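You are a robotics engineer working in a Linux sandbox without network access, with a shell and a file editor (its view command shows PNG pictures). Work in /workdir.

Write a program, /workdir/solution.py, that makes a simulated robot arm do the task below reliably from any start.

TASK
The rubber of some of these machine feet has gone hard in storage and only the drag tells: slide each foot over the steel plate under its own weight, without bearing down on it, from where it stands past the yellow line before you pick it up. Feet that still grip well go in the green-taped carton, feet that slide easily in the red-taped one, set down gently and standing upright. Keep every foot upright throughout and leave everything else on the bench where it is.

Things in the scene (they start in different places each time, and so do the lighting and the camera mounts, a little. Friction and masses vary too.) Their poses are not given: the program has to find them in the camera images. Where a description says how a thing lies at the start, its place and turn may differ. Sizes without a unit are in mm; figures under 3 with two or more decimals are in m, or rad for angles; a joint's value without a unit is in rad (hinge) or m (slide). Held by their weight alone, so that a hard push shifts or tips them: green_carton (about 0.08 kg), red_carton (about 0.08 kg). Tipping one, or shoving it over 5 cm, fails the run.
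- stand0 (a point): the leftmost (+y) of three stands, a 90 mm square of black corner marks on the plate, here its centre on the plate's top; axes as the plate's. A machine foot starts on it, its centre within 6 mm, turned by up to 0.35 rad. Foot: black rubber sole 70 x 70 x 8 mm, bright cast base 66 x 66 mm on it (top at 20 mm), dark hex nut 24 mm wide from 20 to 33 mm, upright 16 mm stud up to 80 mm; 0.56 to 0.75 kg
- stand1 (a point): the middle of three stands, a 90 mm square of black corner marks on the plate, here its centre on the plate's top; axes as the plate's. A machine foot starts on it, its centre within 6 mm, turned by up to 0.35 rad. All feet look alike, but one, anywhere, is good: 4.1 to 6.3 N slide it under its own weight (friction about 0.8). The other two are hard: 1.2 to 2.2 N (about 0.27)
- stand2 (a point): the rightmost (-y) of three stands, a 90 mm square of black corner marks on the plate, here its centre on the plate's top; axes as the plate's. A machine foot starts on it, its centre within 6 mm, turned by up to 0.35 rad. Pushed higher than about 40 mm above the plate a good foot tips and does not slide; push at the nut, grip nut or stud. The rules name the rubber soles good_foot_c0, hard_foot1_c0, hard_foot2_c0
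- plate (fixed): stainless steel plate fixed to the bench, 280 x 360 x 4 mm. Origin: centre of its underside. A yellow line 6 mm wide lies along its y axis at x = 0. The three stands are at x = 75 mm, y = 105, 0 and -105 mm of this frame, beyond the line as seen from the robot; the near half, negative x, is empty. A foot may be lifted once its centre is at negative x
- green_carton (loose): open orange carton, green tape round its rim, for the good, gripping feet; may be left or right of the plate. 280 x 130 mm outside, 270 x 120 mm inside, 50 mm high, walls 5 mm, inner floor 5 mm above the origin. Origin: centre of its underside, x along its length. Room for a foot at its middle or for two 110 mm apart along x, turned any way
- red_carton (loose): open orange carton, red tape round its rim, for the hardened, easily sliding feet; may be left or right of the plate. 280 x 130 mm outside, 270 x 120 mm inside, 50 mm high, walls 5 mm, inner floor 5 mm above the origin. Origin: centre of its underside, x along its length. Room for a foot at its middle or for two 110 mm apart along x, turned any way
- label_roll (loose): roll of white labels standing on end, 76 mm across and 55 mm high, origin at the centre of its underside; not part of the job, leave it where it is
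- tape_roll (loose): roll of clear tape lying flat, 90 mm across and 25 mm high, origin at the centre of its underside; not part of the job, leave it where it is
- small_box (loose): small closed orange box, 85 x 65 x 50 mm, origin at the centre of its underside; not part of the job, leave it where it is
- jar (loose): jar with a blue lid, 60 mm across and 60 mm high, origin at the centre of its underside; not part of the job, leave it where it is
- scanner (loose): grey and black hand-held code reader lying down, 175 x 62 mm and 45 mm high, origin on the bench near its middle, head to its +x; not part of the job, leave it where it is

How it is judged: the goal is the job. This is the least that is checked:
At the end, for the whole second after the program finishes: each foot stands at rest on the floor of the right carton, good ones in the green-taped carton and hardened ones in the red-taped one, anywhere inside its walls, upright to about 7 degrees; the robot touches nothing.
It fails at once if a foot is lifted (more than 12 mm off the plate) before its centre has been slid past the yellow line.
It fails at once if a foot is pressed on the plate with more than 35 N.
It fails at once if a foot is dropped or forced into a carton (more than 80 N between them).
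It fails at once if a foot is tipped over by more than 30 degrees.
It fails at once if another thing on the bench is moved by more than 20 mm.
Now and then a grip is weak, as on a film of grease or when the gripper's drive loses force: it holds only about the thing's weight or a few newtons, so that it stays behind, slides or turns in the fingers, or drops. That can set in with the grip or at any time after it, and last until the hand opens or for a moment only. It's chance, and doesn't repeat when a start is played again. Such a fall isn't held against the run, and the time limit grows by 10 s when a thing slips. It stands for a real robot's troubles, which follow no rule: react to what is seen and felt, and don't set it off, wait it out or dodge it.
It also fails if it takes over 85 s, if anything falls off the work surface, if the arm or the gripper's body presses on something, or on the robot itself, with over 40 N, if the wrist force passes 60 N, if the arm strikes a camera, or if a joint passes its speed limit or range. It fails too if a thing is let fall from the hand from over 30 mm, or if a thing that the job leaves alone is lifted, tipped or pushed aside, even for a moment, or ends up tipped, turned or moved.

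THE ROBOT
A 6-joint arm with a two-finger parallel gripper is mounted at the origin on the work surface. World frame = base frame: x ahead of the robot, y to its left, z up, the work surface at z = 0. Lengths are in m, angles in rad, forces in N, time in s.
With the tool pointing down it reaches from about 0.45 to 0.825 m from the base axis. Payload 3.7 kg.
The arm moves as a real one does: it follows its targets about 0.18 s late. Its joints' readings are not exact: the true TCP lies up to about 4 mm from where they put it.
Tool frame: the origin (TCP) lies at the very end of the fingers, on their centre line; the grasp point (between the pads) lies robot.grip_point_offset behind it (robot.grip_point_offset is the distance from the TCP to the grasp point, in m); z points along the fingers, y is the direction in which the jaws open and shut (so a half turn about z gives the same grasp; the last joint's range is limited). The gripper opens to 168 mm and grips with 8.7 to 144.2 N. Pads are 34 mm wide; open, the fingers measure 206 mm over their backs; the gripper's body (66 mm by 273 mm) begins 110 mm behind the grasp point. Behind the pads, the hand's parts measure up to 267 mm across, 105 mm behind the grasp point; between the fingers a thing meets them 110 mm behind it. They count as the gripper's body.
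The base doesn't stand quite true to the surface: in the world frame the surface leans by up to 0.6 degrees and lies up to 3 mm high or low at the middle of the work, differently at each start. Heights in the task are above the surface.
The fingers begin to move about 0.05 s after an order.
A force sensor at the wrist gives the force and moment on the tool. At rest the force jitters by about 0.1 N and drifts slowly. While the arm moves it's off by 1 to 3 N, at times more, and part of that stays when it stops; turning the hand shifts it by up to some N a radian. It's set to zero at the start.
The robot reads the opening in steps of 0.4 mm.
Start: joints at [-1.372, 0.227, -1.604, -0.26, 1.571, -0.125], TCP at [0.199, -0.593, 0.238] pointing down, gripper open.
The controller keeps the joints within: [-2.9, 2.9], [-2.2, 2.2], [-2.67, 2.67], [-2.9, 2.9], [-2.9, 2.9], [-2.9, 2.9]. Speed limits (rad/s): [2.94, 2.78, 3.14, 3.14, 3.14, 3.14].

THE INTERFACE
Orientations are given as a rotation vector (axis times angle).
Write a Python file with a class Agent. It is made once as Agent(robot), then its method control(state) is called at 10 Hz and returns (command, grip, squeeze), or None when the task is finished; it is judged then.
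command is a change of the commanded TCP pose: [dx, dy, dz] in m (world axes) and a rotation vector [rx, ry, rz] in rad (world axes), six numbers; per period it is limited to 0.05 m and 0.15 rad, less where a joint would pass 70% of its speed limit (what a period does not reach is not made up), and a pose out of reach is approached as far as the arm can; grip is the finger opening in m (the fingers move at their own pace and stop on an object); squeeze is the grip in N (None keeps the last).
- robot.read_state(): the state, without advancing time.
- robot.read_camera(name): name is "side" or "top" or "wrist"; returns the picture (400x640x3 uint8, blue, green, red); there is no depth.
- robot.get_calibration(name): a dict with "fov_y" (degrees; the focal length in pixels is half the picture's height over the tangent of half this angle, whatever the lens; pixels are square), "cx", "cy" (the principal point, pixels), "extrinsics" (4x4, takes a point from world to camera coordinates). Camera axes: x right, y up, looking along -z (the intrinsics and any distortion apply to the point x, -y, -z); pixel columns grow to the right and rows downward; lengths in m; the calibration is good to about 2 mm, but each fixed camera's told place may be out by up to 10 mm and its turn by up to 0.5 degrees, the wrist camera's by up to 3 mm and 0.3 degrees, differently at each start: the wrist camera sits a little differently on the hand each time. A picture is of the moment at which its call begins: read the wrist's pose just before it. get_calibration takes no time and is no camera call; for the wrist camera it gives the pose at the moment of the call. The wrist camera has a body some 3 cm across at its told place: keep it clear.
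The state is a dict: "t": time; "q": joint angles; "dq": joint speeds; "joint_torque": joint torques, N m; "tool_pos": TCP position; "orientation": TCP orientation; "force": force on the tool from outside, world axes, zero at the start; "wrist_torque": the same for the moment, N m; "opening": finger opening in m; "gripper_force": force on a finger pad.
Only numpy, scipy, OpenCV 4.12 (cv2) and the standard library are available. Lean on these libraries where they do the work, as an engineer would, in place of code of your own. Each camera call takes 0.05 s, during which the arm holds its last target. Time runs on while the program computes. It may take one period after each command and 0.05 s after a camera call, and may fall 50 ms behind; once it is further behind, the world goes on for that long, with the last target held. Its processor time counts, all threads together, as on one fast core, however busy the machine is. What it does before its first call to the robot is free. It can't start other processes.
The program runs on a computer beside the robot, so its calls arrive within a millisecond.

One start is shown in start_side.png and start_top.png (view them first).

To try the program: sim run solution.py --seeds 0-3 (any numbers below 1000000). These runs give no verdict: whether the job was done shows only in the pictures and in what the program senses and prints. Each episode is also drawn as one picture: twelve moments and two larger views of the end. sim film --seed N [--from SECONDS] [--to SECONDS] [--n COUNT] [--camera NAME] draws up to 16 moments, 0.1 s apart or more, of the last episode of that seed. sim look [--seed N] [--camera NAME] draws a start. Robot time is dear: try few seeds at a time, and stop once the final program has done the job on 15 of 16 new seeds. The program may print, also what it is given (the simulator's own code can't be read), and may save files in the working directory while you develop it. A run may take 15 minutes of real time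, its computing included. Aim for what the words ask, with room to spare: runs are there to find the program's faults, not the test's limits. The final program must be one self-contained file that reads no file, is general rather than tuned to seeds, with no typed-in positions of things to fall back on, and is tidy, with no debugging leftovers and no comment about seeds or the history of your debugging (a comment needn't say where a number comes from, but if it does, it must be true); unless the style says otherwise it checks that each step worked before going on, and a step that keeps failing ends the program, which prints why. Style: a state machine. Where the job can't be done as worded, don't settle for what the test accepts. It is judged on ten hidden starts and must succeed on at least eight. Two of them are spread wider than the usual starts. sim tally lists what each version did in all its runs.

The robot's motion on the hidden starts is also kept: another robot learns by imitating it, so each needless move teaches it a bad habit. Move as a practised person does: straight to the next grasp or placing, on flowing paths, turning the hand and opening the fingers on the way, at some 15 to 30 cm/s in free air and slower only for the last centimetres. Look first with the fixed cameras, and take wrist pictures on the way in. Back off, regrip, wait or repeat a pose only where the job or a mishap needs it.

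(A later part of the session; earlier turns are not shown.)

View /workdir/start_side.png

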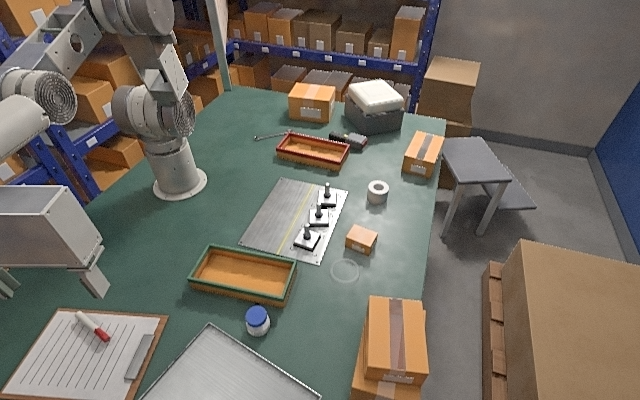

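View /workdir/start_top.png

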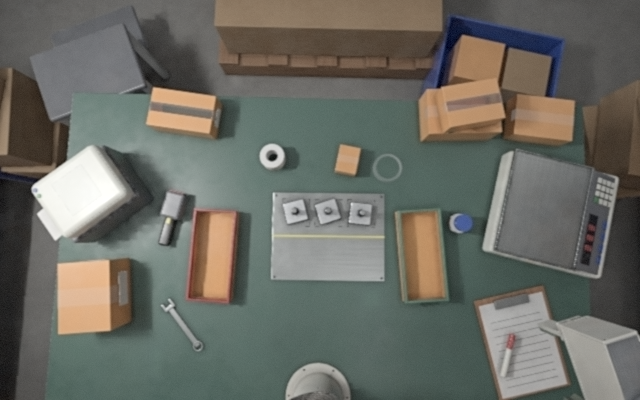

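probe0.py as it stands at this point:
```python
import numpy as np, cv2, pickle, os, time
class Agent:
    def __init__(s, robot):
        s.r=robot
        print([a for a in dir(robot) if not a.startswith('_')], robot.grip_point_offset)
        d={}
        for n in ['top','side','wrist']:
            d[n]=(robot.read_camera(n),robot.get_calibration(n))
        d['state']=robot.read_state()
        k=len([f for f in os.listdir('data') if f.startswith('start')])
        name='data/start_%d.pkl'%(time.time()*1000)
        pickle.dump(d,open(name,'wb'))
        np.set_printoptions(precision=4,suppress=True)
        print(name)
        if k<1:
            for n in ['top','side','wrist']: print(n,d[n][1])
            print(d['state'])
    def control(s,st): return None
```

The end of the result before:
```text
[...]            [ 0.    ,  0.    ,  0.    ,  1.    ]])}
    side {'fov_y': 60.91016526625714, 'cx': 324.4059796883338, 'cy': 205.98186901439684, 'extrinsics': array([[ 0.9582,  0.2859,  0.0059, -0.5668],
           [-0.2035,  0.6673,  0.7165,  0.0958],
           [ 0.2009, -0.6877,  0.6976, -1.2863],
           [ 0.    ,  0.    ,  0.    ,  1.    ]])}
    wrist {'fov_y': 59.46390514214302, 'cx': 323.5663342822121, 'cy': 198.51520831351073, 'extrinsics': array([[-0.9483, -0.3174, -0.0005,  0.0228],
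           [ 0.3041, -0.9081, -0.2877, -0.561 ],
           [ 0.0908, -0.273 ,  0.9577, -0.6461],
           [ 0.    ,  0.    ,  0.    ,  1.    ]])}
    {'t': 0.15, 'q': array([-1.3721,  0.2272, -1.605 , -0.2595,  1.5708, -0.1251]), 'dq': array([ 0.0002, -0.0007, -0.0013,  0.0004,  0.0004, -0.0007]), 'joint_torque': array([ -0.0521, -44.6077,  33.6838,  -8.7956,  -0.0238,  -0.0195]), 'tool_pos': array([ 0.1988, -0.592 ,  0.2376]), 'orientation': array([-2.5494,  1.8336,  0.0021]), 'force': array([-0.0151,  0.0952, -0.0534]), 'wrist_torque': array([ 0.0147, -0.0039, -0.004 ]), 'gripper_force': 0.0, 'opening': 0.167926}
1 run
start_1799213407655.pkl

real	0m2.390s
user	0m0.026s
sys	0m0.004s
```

```bash
cd /workdir; time sim run probe0.py --seeds 1-39 | grep -E "seed|data" | paste - - > map.txt; python3 - <<'E'
import re,os,glob
fs=sorted(glob.glob('data/start_*.pkl'))
for i,f in enumerate(fs): os.rename(f,f'data/s{i}.pkl')
print(len(fs))
E
head -5 map.txt; sim tally
```

```text
40
seed 1: ran (1.45 s)	    data/start_1799213417832.pkl
seed 2: ran (1.45 s)	    data/start_1799213417760.pkl
seed 3: ran (1.45 s)	    data/start_1799213417792.pkl
seed 4: ran (1.45 s)	    data/start_1799213417871.pkl
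seed 5: ran (1.45 s)	    data/start_1799213419869.pkl
version 1, probe0.py: 40 runs, on seeds 0-39; peak wrist force 0 N, highest fall 0 mm, largest shift of a thing to be left alone 0 mm
The program as it stands hasn't run.

real	0m28.517s
user	0m0.030s
sys	0m0.002s
```

```bash
cd /workdir; cat > lib.py <<'E'
import numpy as np, cv2, pickle
from scipy.spatial.transform import Rotation as Rot
np.set_printoptions(precision=4,suppress=True,linewidth=160)
def load(i): return pickle.load(open(f'data/s{i}.pkl','rb'))
def proj(cal,P):
    E=np.array(cal['extrinsics']); f=200/np.tan(np.radians(cal['fov_y'])/2)
    c=P@E[:3,:3].T+E[:3,3]
    return np.stack([cal['cx']+f*c[...,0]/-c[...,2],cal['cy']-f*c[...,1]/-c[...,2]],-1)
def rect(img,cal,z,x0=0.2,x1=0.9,y0=-0.6,y1=0.6,res=0.001):
    X,Y=np.meshgrid(np.arange(x1,x0,-res),np.arange(y1,y0,-res),indexing='ij')
    uv=proj(cal,np.stack([X,Y,np.full_like(X,z)],-1)).astype(np.float32)
    return cv2.remap(img,uv[...,0],uv[...,1],cv2.INTER_CUBIC)
E
python3 - <<'E'
from lib import *
d=load(0); st=d['state']; R=Rot.from_rotvec(st['orientation']).as_matrix()
for i in range(4):
    d=load(i); st=d['state']; R=Rot.from_rotvec(st['orientation']).as_matrix()
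    T=np.linalg.inv(d['wrist'][1]['extrinsics']); print(R.T@(T[:3,3]-st['tool_pos']), (R.T@T[:3,:3])[:,2], [ (k,round(v,1)) for k,v in d['wrist'][1].items() if k!='extrinsics'], np.linalg.inv(d['top'][1]['extrinsics'])[:3,3], np.linalg.inv(d['side'][1]['extrinsics'])[:3,3])
cv2.imwrite('m.png',np.vstack([rect(*load(0)['top'],0.0),rect(*load(0)['side'],0.0),rect(*load(5)['top'],0.0)]))
E
```

View /workdir/m.png

```text
[ 0.0983 -0.0219 -0.22  ] [ 0.286   0.0005 -0.9582] [('fov_y', 59.5), ('cx', 323.6), ('cy', 198.5)] [ 0.4992 -0.0114  1.1783] [ 0.8211 -0.7866  0.832 ]
[ 0.0983 -0.0219 -0.22  ] [ 0.286   0.0005 -0.9582] [('fov_y', 59.5), ('cx', 323.6), ('cy', 198.5)] [0.4883 0.0131 1.2049] [ 0.8169 -0.7682  0.8671]
[ 0.0983 -0.0219 -0.22  ] [ 0.286   0.0005 -0.9582] [('fov_y', 59.5), ('cx', 323.6), ('cy', 198.5)] [0.4921 0.0022 1.2002] [ 0.7921 -0.7566  0.8339]
[ 0.0983 -0.0219 -0.22  ] [ 0.286   0.0005 -0.9582] [('fov_y', 59.5), ('cx', 323.6), ('cy', 198.5)] [0.4855 0.0075 1.195 ] [ 0.8273 -0.7672  0.8481]
```

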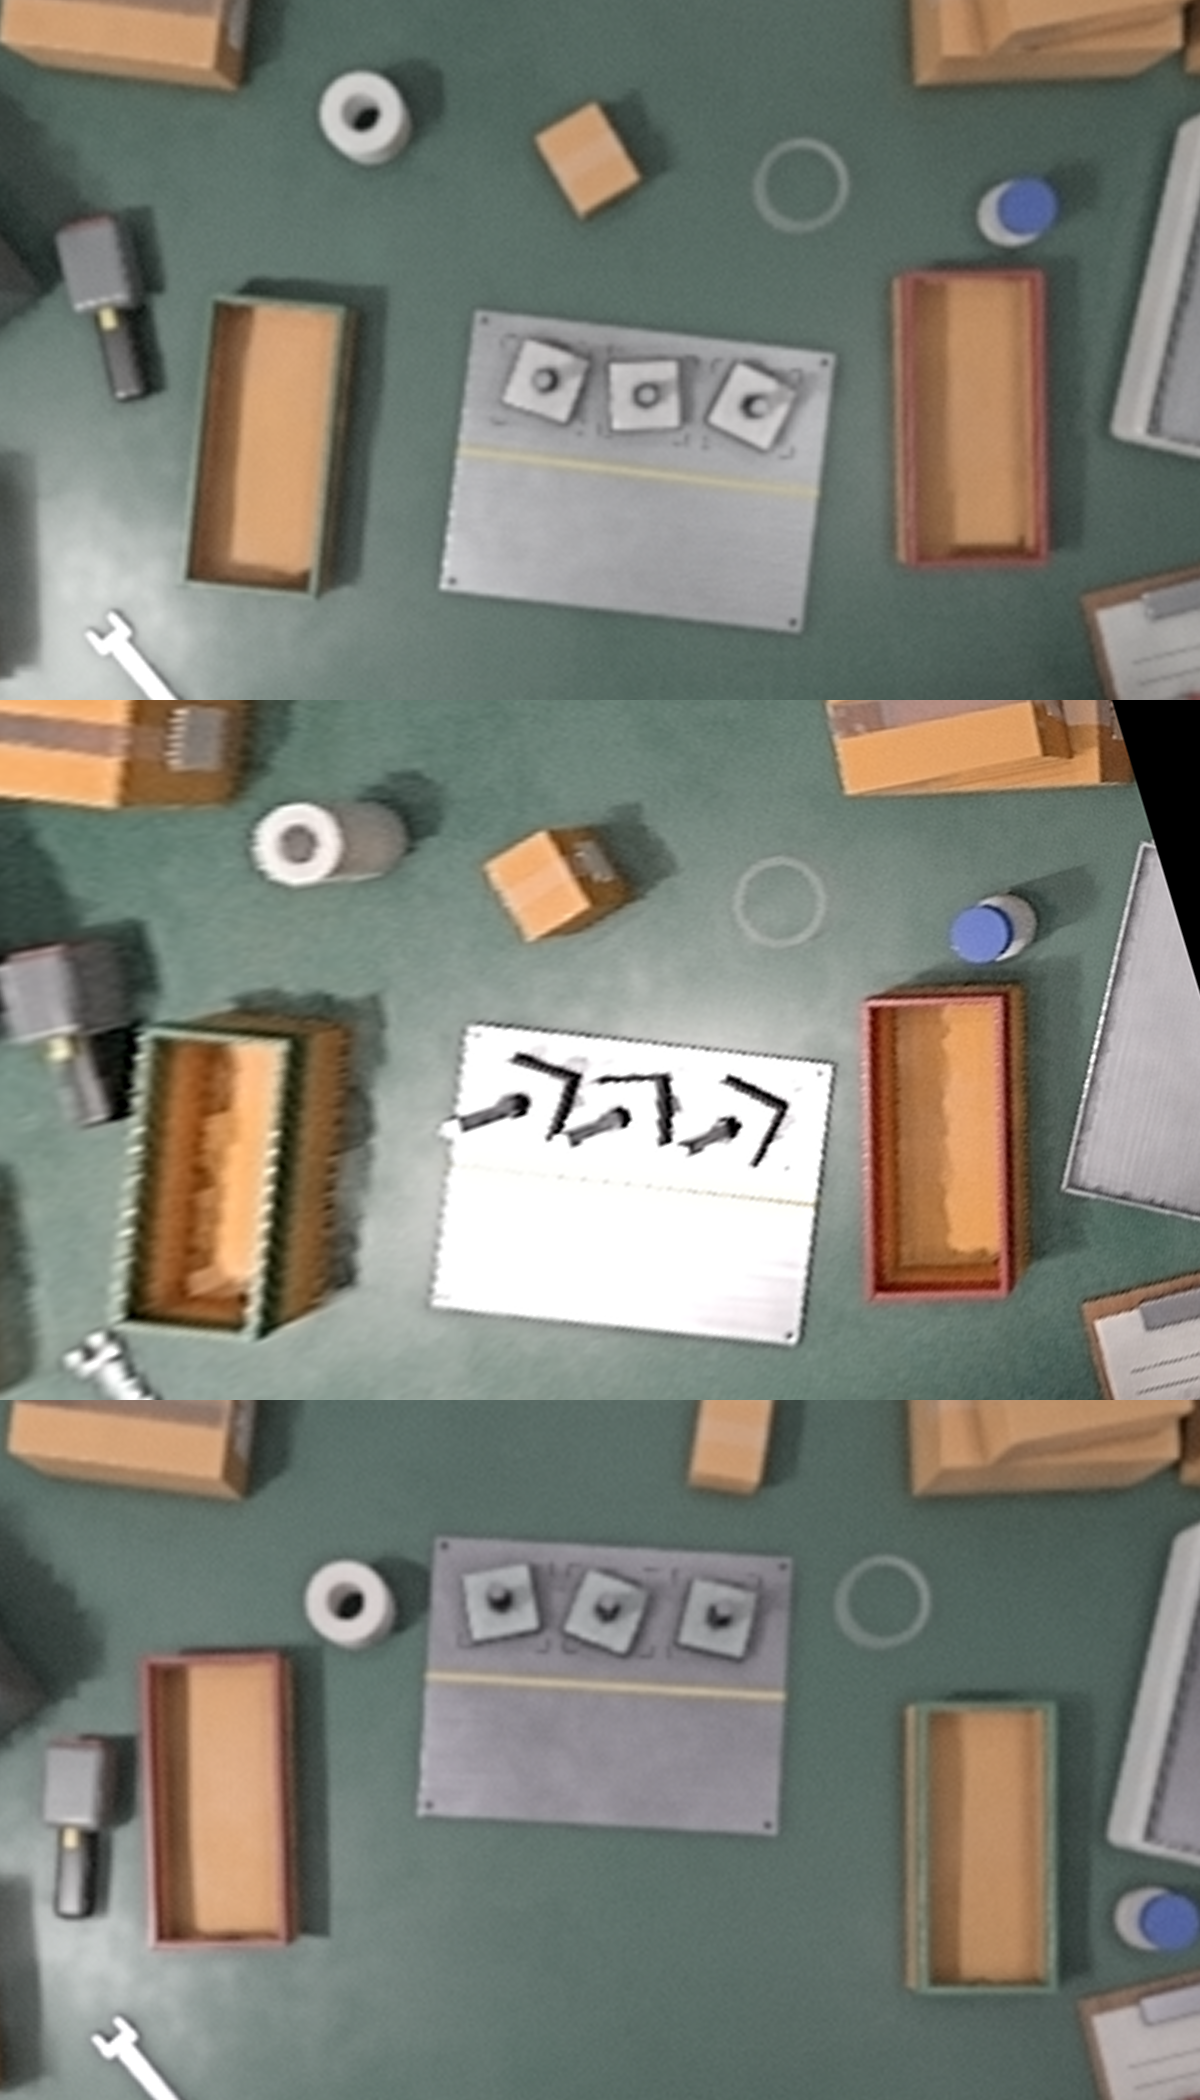

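```bash
cd /workdir; python3 - <<'E'
from lib import *
im=[rect(*load(i)['top'],0.0,res=0.003) for i in range(40)]
for i,m in enumerate(im): cv2.putText(m,str(i),(5,20),0,0.7,(0,255,255),2)
cv2.imwrite('m.png',np.vstack([np.hstack(im[i:i+5]) for i in range(0,40,5)]))
E
```

View /workdir/m.png

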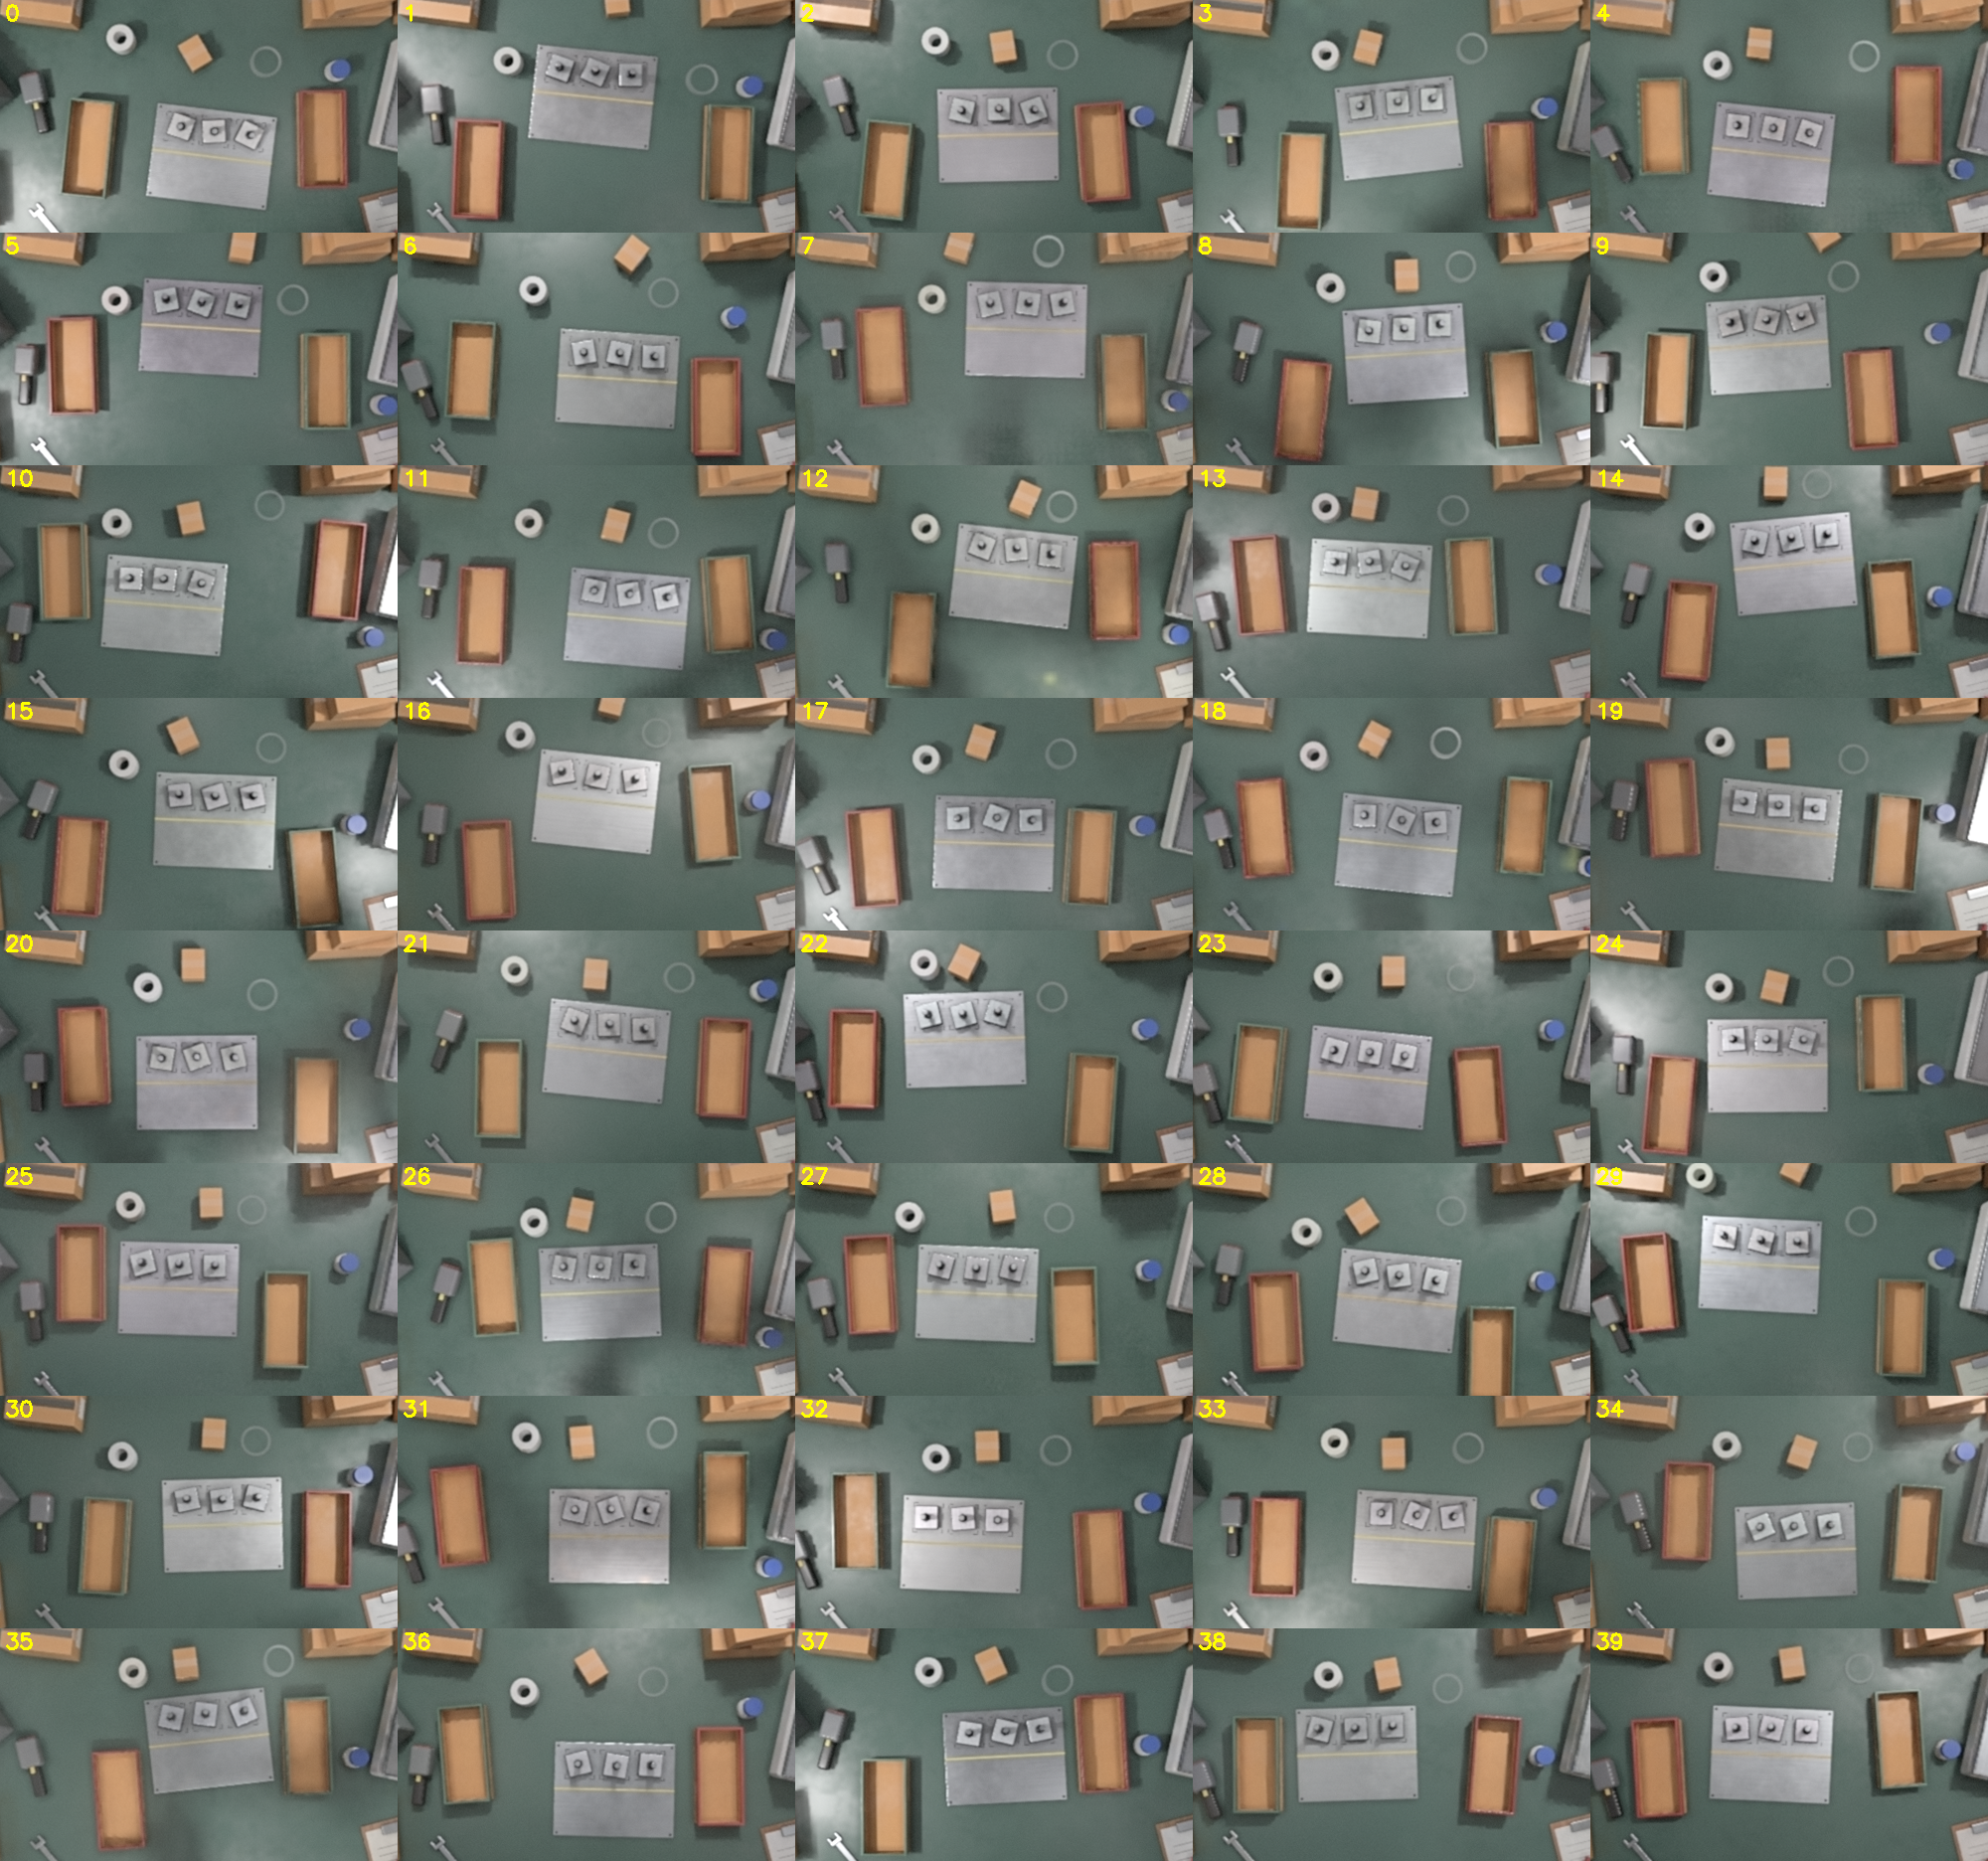

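```bash
cd /workdir; python3 - <<'E'
from lib import *
rows=[]
for i in [0,7,12,13,20,28]:
    im=rect(*load(i)['top'],0.05,x0=0.15,x1=0.8,res=0.002)
    f=im.astype(np.float32)+8; s=f.sum(2)
    b,g,r=[f[...,k]/s for k in range(3)]
    v=lambda a,k,o=128: cv2.cvtColor(np.clip(o+a*k,0,255).astype(np.uint8),cv2.COLOR_GRAY2BGR)
    rows.append(np.hstack([im,v(r-g,700),v(g-b,1400,60)]))
cv2.imwrite('m.png',np.vstack(rows))
E
```

View /workdir/m.png

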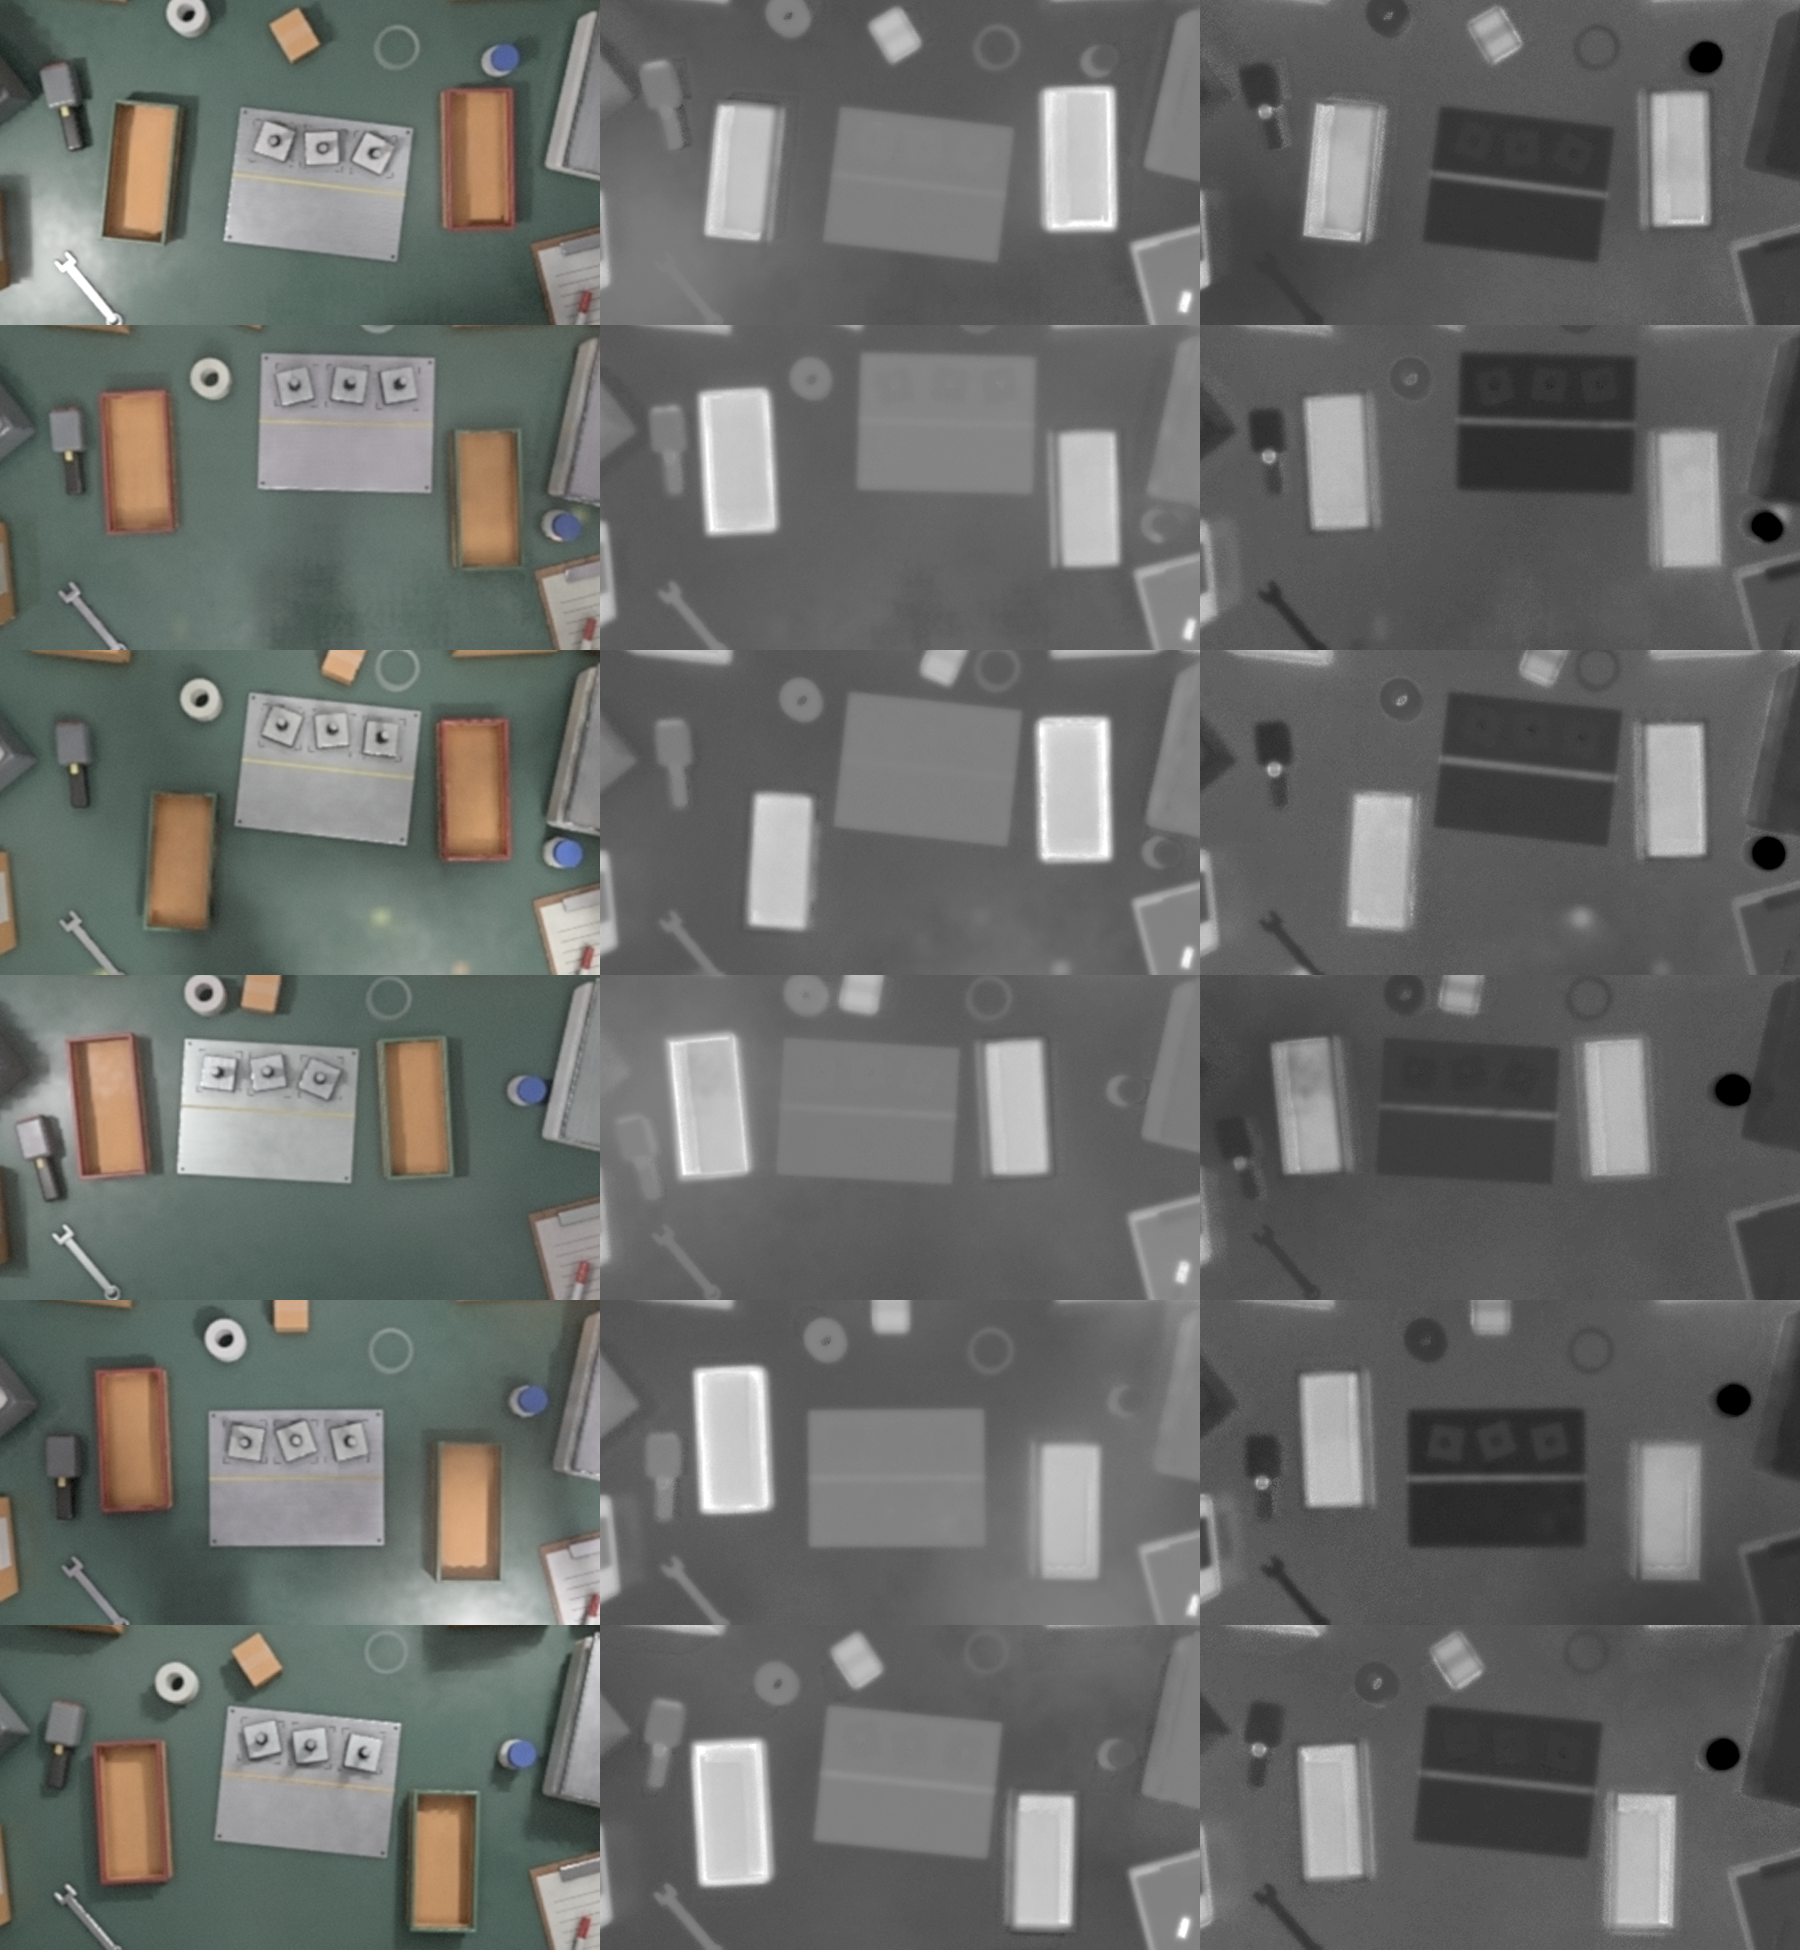

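```bash
cd /workdir; cat > vis.py <<'E'
import numpy as np, cv2
from scipy.optimize import least_squares

def rot_z(a):
    c, s = np.cos(a), np.sin(a)
    return np.array([[c, -s, 0.0], [s, c, 0.0], [0.0, 0.0, 1.0]])

def place(pose, points):
    return np.asarray(points, float) @ rot_z(pose[3]).T + pose[:3]

class View:
    def __init__(self, image, cal):
        self.image = image
        self.ext = np.array(cal["extrinsics"], float)
        self.focal = image.shape[0] / 2 / np.tan(np.radians(cal["fov_y"]) / 2)
        self.centre = np.array([cal["cx"], cal["cy"]])
        self.eye = -self.ext[:3, :3].T @ self.ext[:3, 3]
        bgr = image.astype(np.float32) + 8
        total = bgr.sum(2)
        self.grey = np.log(total)
        self.red = (bgr[..., 2] - bgr[..., 1]) / total
        self.yellow = (bgr[..., 1] - bgr[..., 0]) / total
    def project(self, points):
        c = points @ self.ext[:3, :3].T + self.ext[:3, 3]
        return self.centre + self.focal * c[..., :2] * [1, -1] / -c[..., 2:]
    def pick(self, channel, uv):
        uv = uv.astype(np.float32)
        return cv2.remap(channel, uv[..., 0], uv[..., 1], cv2.INTER_LINEAR, borderMode=cv2.BORDER_REPLICATE)
    def sample(self, channel, points):
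        return self.pick(channel, self.project(points))

def outline(lx, ly, z, n, span=0.9):
    t = np.linspace(-span, span, n) / 2
    pts, nrm = [], []
    for s in (1, -1):
        pts += [(s * lx / 2, k * ly, z) for k in t] + [(k * lx, s * ly / 2, z) for k in t]
        nrm += [(s, 0, 0)] * n + [(0, s, 0)] * n
    return np.array(pts), np.array(nrm, float)

def search_rectangles(view, channel, size, z, count, step=0.005):
    xs, ys = np.meshgrid(np.arange(-0.4, 0.4, step), np.arange(-0.75, 0.75, step), indexing="ij")
    grid = np.stack([xs, ys, np.zeros_like(xs)], -1)
    nx, ny = (int(round(s / step / 2)) for s in size)
    found = []
    for yaw in np.arange(-0.6, 0.61, 0.04):
        points = place(np.array([0.52, 0, z, yaw]), grid)
        flat = view.sample(channel, points)
        ex = cv2.blur(np.roll(flat, 2, 0) - np.roll(flat, -2, 0), (2 * ny - 3, 1))
        ey = cv2.blur(np.roll(flat, 2, 1) - np.roll(flat, -2, 1), (1, 2 * nx - 3))
        sides = np.array([np.roll(ex, -nx, 0), -np.roll(ex, nx, 0), np.roll(ey, -ny, 1), -np.roll(ey, ny, 1)])
        score = (sides.min(0) * 3 + sides.mean(0)) / 4
        for _ in range(count):
            i, j = np.unravel_index(score.argmax(), score.shape)
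            found.append((score[i, j], np.append(points[i, j], yaw)))
            score[max(i - nx, 0):i + nx, max(j - ny, 0):j + ny] = -1
    best = []
    for score, pose in sorted(found, key=lambda f: -f[0]):
        if all(np.linalg.norm(pose[:2] - p[:2]) > min(size) for _, p in best):
            best.append((score, pose))
    return best[:count]

def find_edges(view, channel, points, normals, reach):
    """strongest fall along the normal, in pixels"""
    uv = view.project(points)
    tang = view.project(points + 0.001 * np.cross(normals, [0, 0, 1])) - uv
    tang /= np.linalg.norm(tang, axis=1, keepdims=True)
    nrm = tang[:, ::-1] * [1, -1]
    nrm *= np.sign(((view.project(points + 0.001 * normals) - uv) * nrm).sum(1, keepdims=True))
    offs = np.arange(-reach - 1, reach + 1.01, 0.5)
    line = uv[:, None] + offs[None, :, None] * nrm[:, None]
    prof = sum(view.pick(channel, line + k * tang[:, None]) for k in (-1, 0, 1)) / 3
    fall = prof[:, :-2] - prof[:, 2:]
    fall = cv2.GaussianBlur(fall, (5, 1), 1.0)
    k = fall[:, 1:-1].argmax(1) + 1
    a, b, c = (fall[np.arange(len(k)), k + d] for d in (-1, 0, 1))
    at = offs[k + 1] + 0.5 * np.clip(0.5 * (a - c) / np.minimum(a - 2 * b + c, -1e-9), -1, 1)
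    return uv + at[:, None] * nrm, nrm, b

def fit_rectangle(view, channel, size, pose):
    pts, nrm = outline(*size, 0, 16)
    grow = 0.0
    for reach in (4, 2.5):
        hit, n2, strength = find_edges(view, channel, place(pose, pts), nrm @ rot_z(pose[3]).T, reach)
        def res(p):
            q = np.array([p[0], p[1], p[2], p[3]])
            return ((view.project(place(q, pts + p[4]*nrm)) - hit) * n2).sum(1)
        def res2(p): return res([p[0],p[1],pose[2],p[2],p[3]])
        r = least_squares(res2, [pose[0],pose[1],pose[3],0], loss="soft_l1", f_scale=0.4, x_scale=[.001,.001,.01,.001])
        pose = np.array([r.x[0], r.x[1], pose[2], r.x[2]])
    return pose, r.x[3], np.mean(np.abs(r.fun) < 1)
E
python3 - <<'E'
from lib import *
from vis import *
import time
for i in range(40):
    v=View(*load(i)['top']); t=time.process_time()
    (s,p),s2=search_rectangles(v,v.red,(0.28,0.36),0.004,2)
    p,g,q=fit_rectangle(v,v.red,(0.28,0.36),p)
    out=f'{i} {s:.3f} {s2[0]:.3f} {p} {g*1e3:.1f} {q:.2f} |'
    cs=search_rectangles(v,v.yellow,(0.27,0.12),0.05,3)
    for s,c in cs[:2]:
        c,g,q=fit_rectangle(v,v.yellow,(0.27,0.12),c)
        rim=v.sample(v.red,place(c,outline(0.277,0.127,0,16)[0])[None]).mean()
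        out+=f' {s:.3f} {c[[0,1,3]]} {g*1e3:.1f} {q:.2f} {rim:.2f}|'
    print(out,f'{cs[2][0]:.3f}',round(time.process_time()-t,2))
E
```

```text
0 0.047 0.040 [ 0.9782 -0.4717  0.004   0.2271] 3.7 0.39 | 0.047 [ 0.4839 -0.361   0.0177] -2.0 0.95 0.13| 0.035 [ 0.4554  0.3251 -0.0934] -2.2 0.95 -0.01| 0.029 0.18
1 0.045 0.045 [ 0.9773 -0.4773  0.004   0.1409] 4.0 0.47 | 0.040 [ 0.4395 -0.3863 -0.0367] -1.2 0.92 -0.02| 0.040 [ 0.3953  0.3492 -0.0447] -2.2 0.94 0.12| 0.026 0.16
2 0.047 0.045 [ 0.4944 -0.0113  0.004   0.0196] 2.0 1.00 | 0.048 [ 0.4459 -0.3172  0.0776] -2.5 0.91 0.14| 0.030 [ 0.3941  0.319  -0.1005] -2.7 0.94 -0.02| 0.024 0.16
3 0.046 0.040 [ 0.9409 -0.4522  0.004   0.2608] -2.5 0.30 | 0.042 [ 0.3911 -0.3506  0.0566] -2.9 0.97 0.12| 0.036 [ 0.3583  0.2678 -0.0465] -2.5 1.00 -0.01| 0.024 0.15
4 0.046 0.044 [ 0.4356  0.0553  0.004  -0.1088] 1.7 1.00 | 0.044 [ 0.5524 -0.3725 -0.    ] -3.6 0.92 0.13| 0.031 [0.5201 0.3746 0.0315] -2.6 0.92 -0.02| 0.026 0.15
5 0.053 0.045 [ 0.6142 -0.0051  0.004  -0.0588] 0.8 1.00 | 0.041 [ 0.4546 -0.3716  0.0048] -2.6 1.00 -0.03| 0.038 [0.4988 0.3708 0.0312] -3.2 0.95 0.08| 0.032 0.15
6 0.044 0.042 [ 0.4602 -0.062   0.004  -0.0632] 1.2 1.00 | 0.050 [ 0.382  -0.3495 -0.0001] -4.3 0.78 0.14| 0.034 [ 0.488   0.3675 -0.0636] -3.4 1.00 -0.02| 0.023 0.16
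7 0.039 0.037 [ 0.9664 -0.4809  0.004   0.1478] 3.3 0.45 | 0.039 [0.5258 0.329  0.0524] -2.9 0.97 0.11| 0.035 [ 0.4517 -0.3801  0.0361] -1.8 0.91 -0.01| 0.022 0.16
8 0.044 0.040 [ 0.9634 -0.4828  0.004   0.1542] 1.5 0.33 | 0.056 [ 0.3727  0.2606 -0.0937] -1.7 0.94 0.14| 0.032 [ 0.4037 -0.3586  0.0769] -2.2 1.00 -0.01| 0.024 0.15
9 0.047 0.038 [ 0.983  -0.4693  0.004   0.1885] 3.4 0.41 | 0.047 [ 0.4021 -0.2373  0.0727] -1.9 0.92 0.12| 0.034 [ 0.4551  0.36   -0.0433] -3.0 0.97 -0.01| 0.029 0.16
10 0.044 0.037 [ 0.479   0.1056  0.004  -0.0817] 1.4 1.00 | 0.036 [0.5774 0.3989 0.0335] -2.3 0.89 -0.02| 0.029 [ 0.5813 -0.4039 -0.0931] -3.3 0.97 0.10| 0.023 0.16
11 0.044 0.034 [ 0.9477 -0.4671  0.004   0.2651] -0.4 0.30 | 0.041 [ 0.4834 -0.3883  0.0695] -2.6 0.97 -0.02| 0.038 [ 0.4497  0.3361 -0.0346] -2.9 1.00 0.09| 0.024 0.16
12 0.046 0.043 [ 0.9422 -0.4665  0.004   0.2725] -0.6 0.41 | 0.046 [ 0.5202 -0.3523  0.0226] -3.7 0.98 0.12| 0.039 [ 0.3768  0.2427 -0.0694] -2.3 0.78 -0.01| 0.024 0.16
13 0.039 0.024 [ 0.9871 -0.4663  0.004   0.1872] 2.8 0.47 | 0.042 [ 0.5355 -0.2328  0.0563] -1.0 1.00 -0.02| 0.038 [0.5382 0.39   0.1001] -1.8 0.98 0.08| 0.020 0.17
14 0.040 0.040 [ 0.9706 -0.4675  0.004   0.2072] 1.0 0.27 | 0.054 [ 0.4091  0.2956 -0.0896] -2.8 0.81 0.13| 0.031 [ 0.4716 -0.3055  0.087 ] -3.7 0.95 -0.01| 0.022 0.16
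15 0.040 0.040 [ 0.9635 -0.4851  0.004   0.1447] 3.7 0.41 | 0.048 [ 0.3959  0.3506 -0.0778] -2.3 0.91 0.13| 0.042 [ 0.363  -0.3392  0.0907] -1.2 1.00 -0.01| 0.023 0.16
16 0.033 0.028 [ 0.9582 -0.4656  0.004   0.2563] -0.9 0.30 | 0.040 [0.3858 0.3165 0.0589] -2.1 0.97 0.13| 0.031 [ 0.5535 -0.3415  0.0856] -3.2 1.00 -0.01| 0.025 0.16
17 0.043 0.037 [ 0.943  -0.4582  0.004   0.2602] -0.7 0.39 | 0.039 [ 0.423  -0.2801 -0.0677] -2.4 0.94 -0.01| 0.036 [0.4209 0.3548 0.0835] -2.2 1.00 0.08| 0.023 0.15
18 0.044 0.037 [ 0.9544 -0.4646  0.004   0.2596] -0.2 0.30 | 0.036 [ 0.5121 -0.3908 -0.0732] -3.7 0.98 -0.03| 0.035 [0.5056 0.3755 0.0885] -4.2 0.89 0.10| 0.025 0.15
19 0.040 0.038 [ 0.5024  0.0346  0.004  -0.1013] 1.2 1.00 | 0.042 [0.5657 0.3436 0.0628] -1.9 0.92 0.11| 0.032 [ 0.4652 -0.3125 -0.0908] -2.7 0.98 -0.01| 0.023 0.15
20 0.042 0.038 [ 0.9669 -0.4872  0.004   0.1454] 1.9 0.44 | 0.051 [0.5203 0.3386 0.0481] -2.6 1.00 0.14| 0.032 [ 0.3748 -0.342  -0.0138] -1.4 0.95 0.01| 0.027 0.16
21 0.044 0.036 [ 0.9879 -0.4658  0.004   0.2012] 3.7 0.38 | 0.044 [ 0.4872 -0.3712 -0.0502] -2.0 0.95 0.14| 0.034 [ 0.4305  0.2871 -0.0112] -2.7 0.91 -0.01| 0.020 0.16
22 0.046 0.037 [ 0.9702 -0.4766  0.004   0.2002] 4.5 0.30 | 0.042 [ 0.5137  0.4115 -0.0257] -3.2 1.00 0.13| 0.041 [ 0.3864 -0.2857 -0.0669] -1.4 0.86 -0.02| 0.019 0.17
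23 0.049 0.040 [ 0.4581  0.0728  0.004  -0.1006] 2.3 1.00 | 0.045 [ 0.4052 -0.2577  0.081 ] -2.7 0.98 0.11| 0.035 [ 0.4724  0.3954 -0.1046] -2.0 0.92 -0.02| 0.019 0.16
24 0.044 0.036 [ 0.9457 -0.4549  0.004   0.2625] 0.9 0.41 | 0.040 [ 0.559  -0.2698  0.034 ] -2.0 1.00 -0.02| 0.037 [ 0.3817  0.3512 -0.085 ] -2.7 0.97 0.11| 0.022 0.16
25 0.036 0.032 [ 0.5219  0.0621  0.004  -0.0274] 0.8 1.00 | 0.041 [0.5665 0.347  0.0053] -3.5 0.95 0.10| 0.035 [ 0.4322 -0.2552 -0.0132] -3.4 0.95 -0.02| 0.021 0.15
26 0.042 0.037 [ 0.9401 -0.4681  0.004   0.2156] 0.4 0.34 | 0.036 [ 0.4997 -0.3776 -0.0706] -3.9 0.95 0.10| 0.035 [0.5246 0.3018 0.0755] -3.8 0.97 -0.02| 0.022 0.16
27 0.045 0.040 [ 0.9752 -0.4811  0.004   0.1783] 2.4 0.33 | 0.045 [0.5337 0.3623 0.0577] -2.7 1.00 0.12| 0.039 [ 0.443  -0.2337  0.036 ] -3.4 0.94 -0.02| 0.022 0.17
28 0.049 0.042 [ 0.4866 -0.015   0.004  -0.1032] 2.6 1.00 | 0.046 [0.4283 0.342  0.0501] -3.4 0.94 0.13| 0.032 [ 0.3305 -0.2917 -0.0224] -3.8 0.75 -0.02| 0.021 0.16
29 0.044 0.039 [ 0.9601 -0.4692  0.004   0.2424] 1.1 0.31 | 0.040 [ 0.4084 -0.3319 -0.0274] -1.5 1.00 -0.02| 0.034 [0.54   0.4117 0.0947] -4.6 0.95 0.11| 0.028 0.16
30 0.040 0.036 [ 0.9501 -0.4688  0.004   0.2752] -1.7 0.41 | 0.039 [ 0.4491  0.276  -0.0666] -2.3 1.00 -0.02| 0.035 [ 0.4692 -0.3741 -0.0063] -3.1 0.98 0.09| 0.025 0.16
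31 0.044 0.040 [ 0.4773 -0.0377  0.004  -0.01  ] 2.9 1.00 | 0.043 [0.5356 0.4032 0.1018] -3.0 0.98 0.14| 0.033 [ 0.5793 -0.3755 -0.0007] -4.2 0.92 -0.02| 0.026 0.16
32 0.046 0.032 [ 0.9566 -0.4583  0.004   0.2407] 1.2 0.31 | 0.047 [ 0.4111 -0.31    0.0634] -1.9 0.89 0.14| 0.031 [0.5222 0.4048 0.0213] -1.8 0.88 -0.00| 0.029 0.16
33 0.046 0.042 [ 0.9497 -0.4711  0.004   0.2713] 0.8 0.31 | 0.039 [ 0.4465  0.3413 -0.0229] -2.7 0.98 0.12| 0.038 [ 0.3913 -0.342  -0.0907] -0.7 0.84 -0.01| 0.024 0.16
34 0.037 0.029 [ 0.4328 -0.0194  0.004   0.0381] 0.9 1.00 | 0.040 [ 0.5509  0.2988 -0.0418] -2.9 0.95 0.12| 0.030 [ 0.487  -0.3745 -0.0748] -3.5 1.00 -0.01| 0.022 0.16
35 0.037 0.028 [ 0.9567 -0.4711  0.004   0.2879] -0.7 0.30 | 0.044 [0.3883 0.2345 0.081 ] -2.4 0.89 0.11| 0.034 [ 0.5435 -0.3183  0.0406] -2.8 0.84 -0.01| 0.019 0.16
36 0.038 0.036 [ 0.9647 -0.4815  0.004   0.188 ] 1.7 0.44 | 0.042 [ 0.4588 -0.3574  0.0137] -3.7 0.97 0.13| 0.032 [0.5223 0.3877 0.0812] -1.5 0.95 -0.01| 0.019 0.16
37 0.046 0.043 [ 0.9837 -0.4669  0.004   0.2121] 3.3 0.30 | 0.049 [ 0.5518 -0.3136  0.0552] -1.7 1.00 0.12| 0.035 [0.3671 0.3221 0.0094] -2.6 1.00 -0.02| 0.028 0.16
38 0.036 0.032 [0.5224 0.1053 0.004  0.0314] 1.5 1.00 | 0.039 [ 0.4893 -0.2979 -0.0744] -3.7 1.00 0.10| 0.036 [0.4916 0.3959 0.0025] -2.4 0.97 -0.02| 0.022 0.16
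39 0.037 0.035 [ 0.5204  0.0555  0.004  -0.0448] 2.3 1.00 | 0.046 [0.4812 0.3839 0.0586] -2.6 0.98 0.15| 0.034 [ 0.5651 -0.3227  0.072 ] -3.0 0.98 -0.01| 0.026 0.16
```

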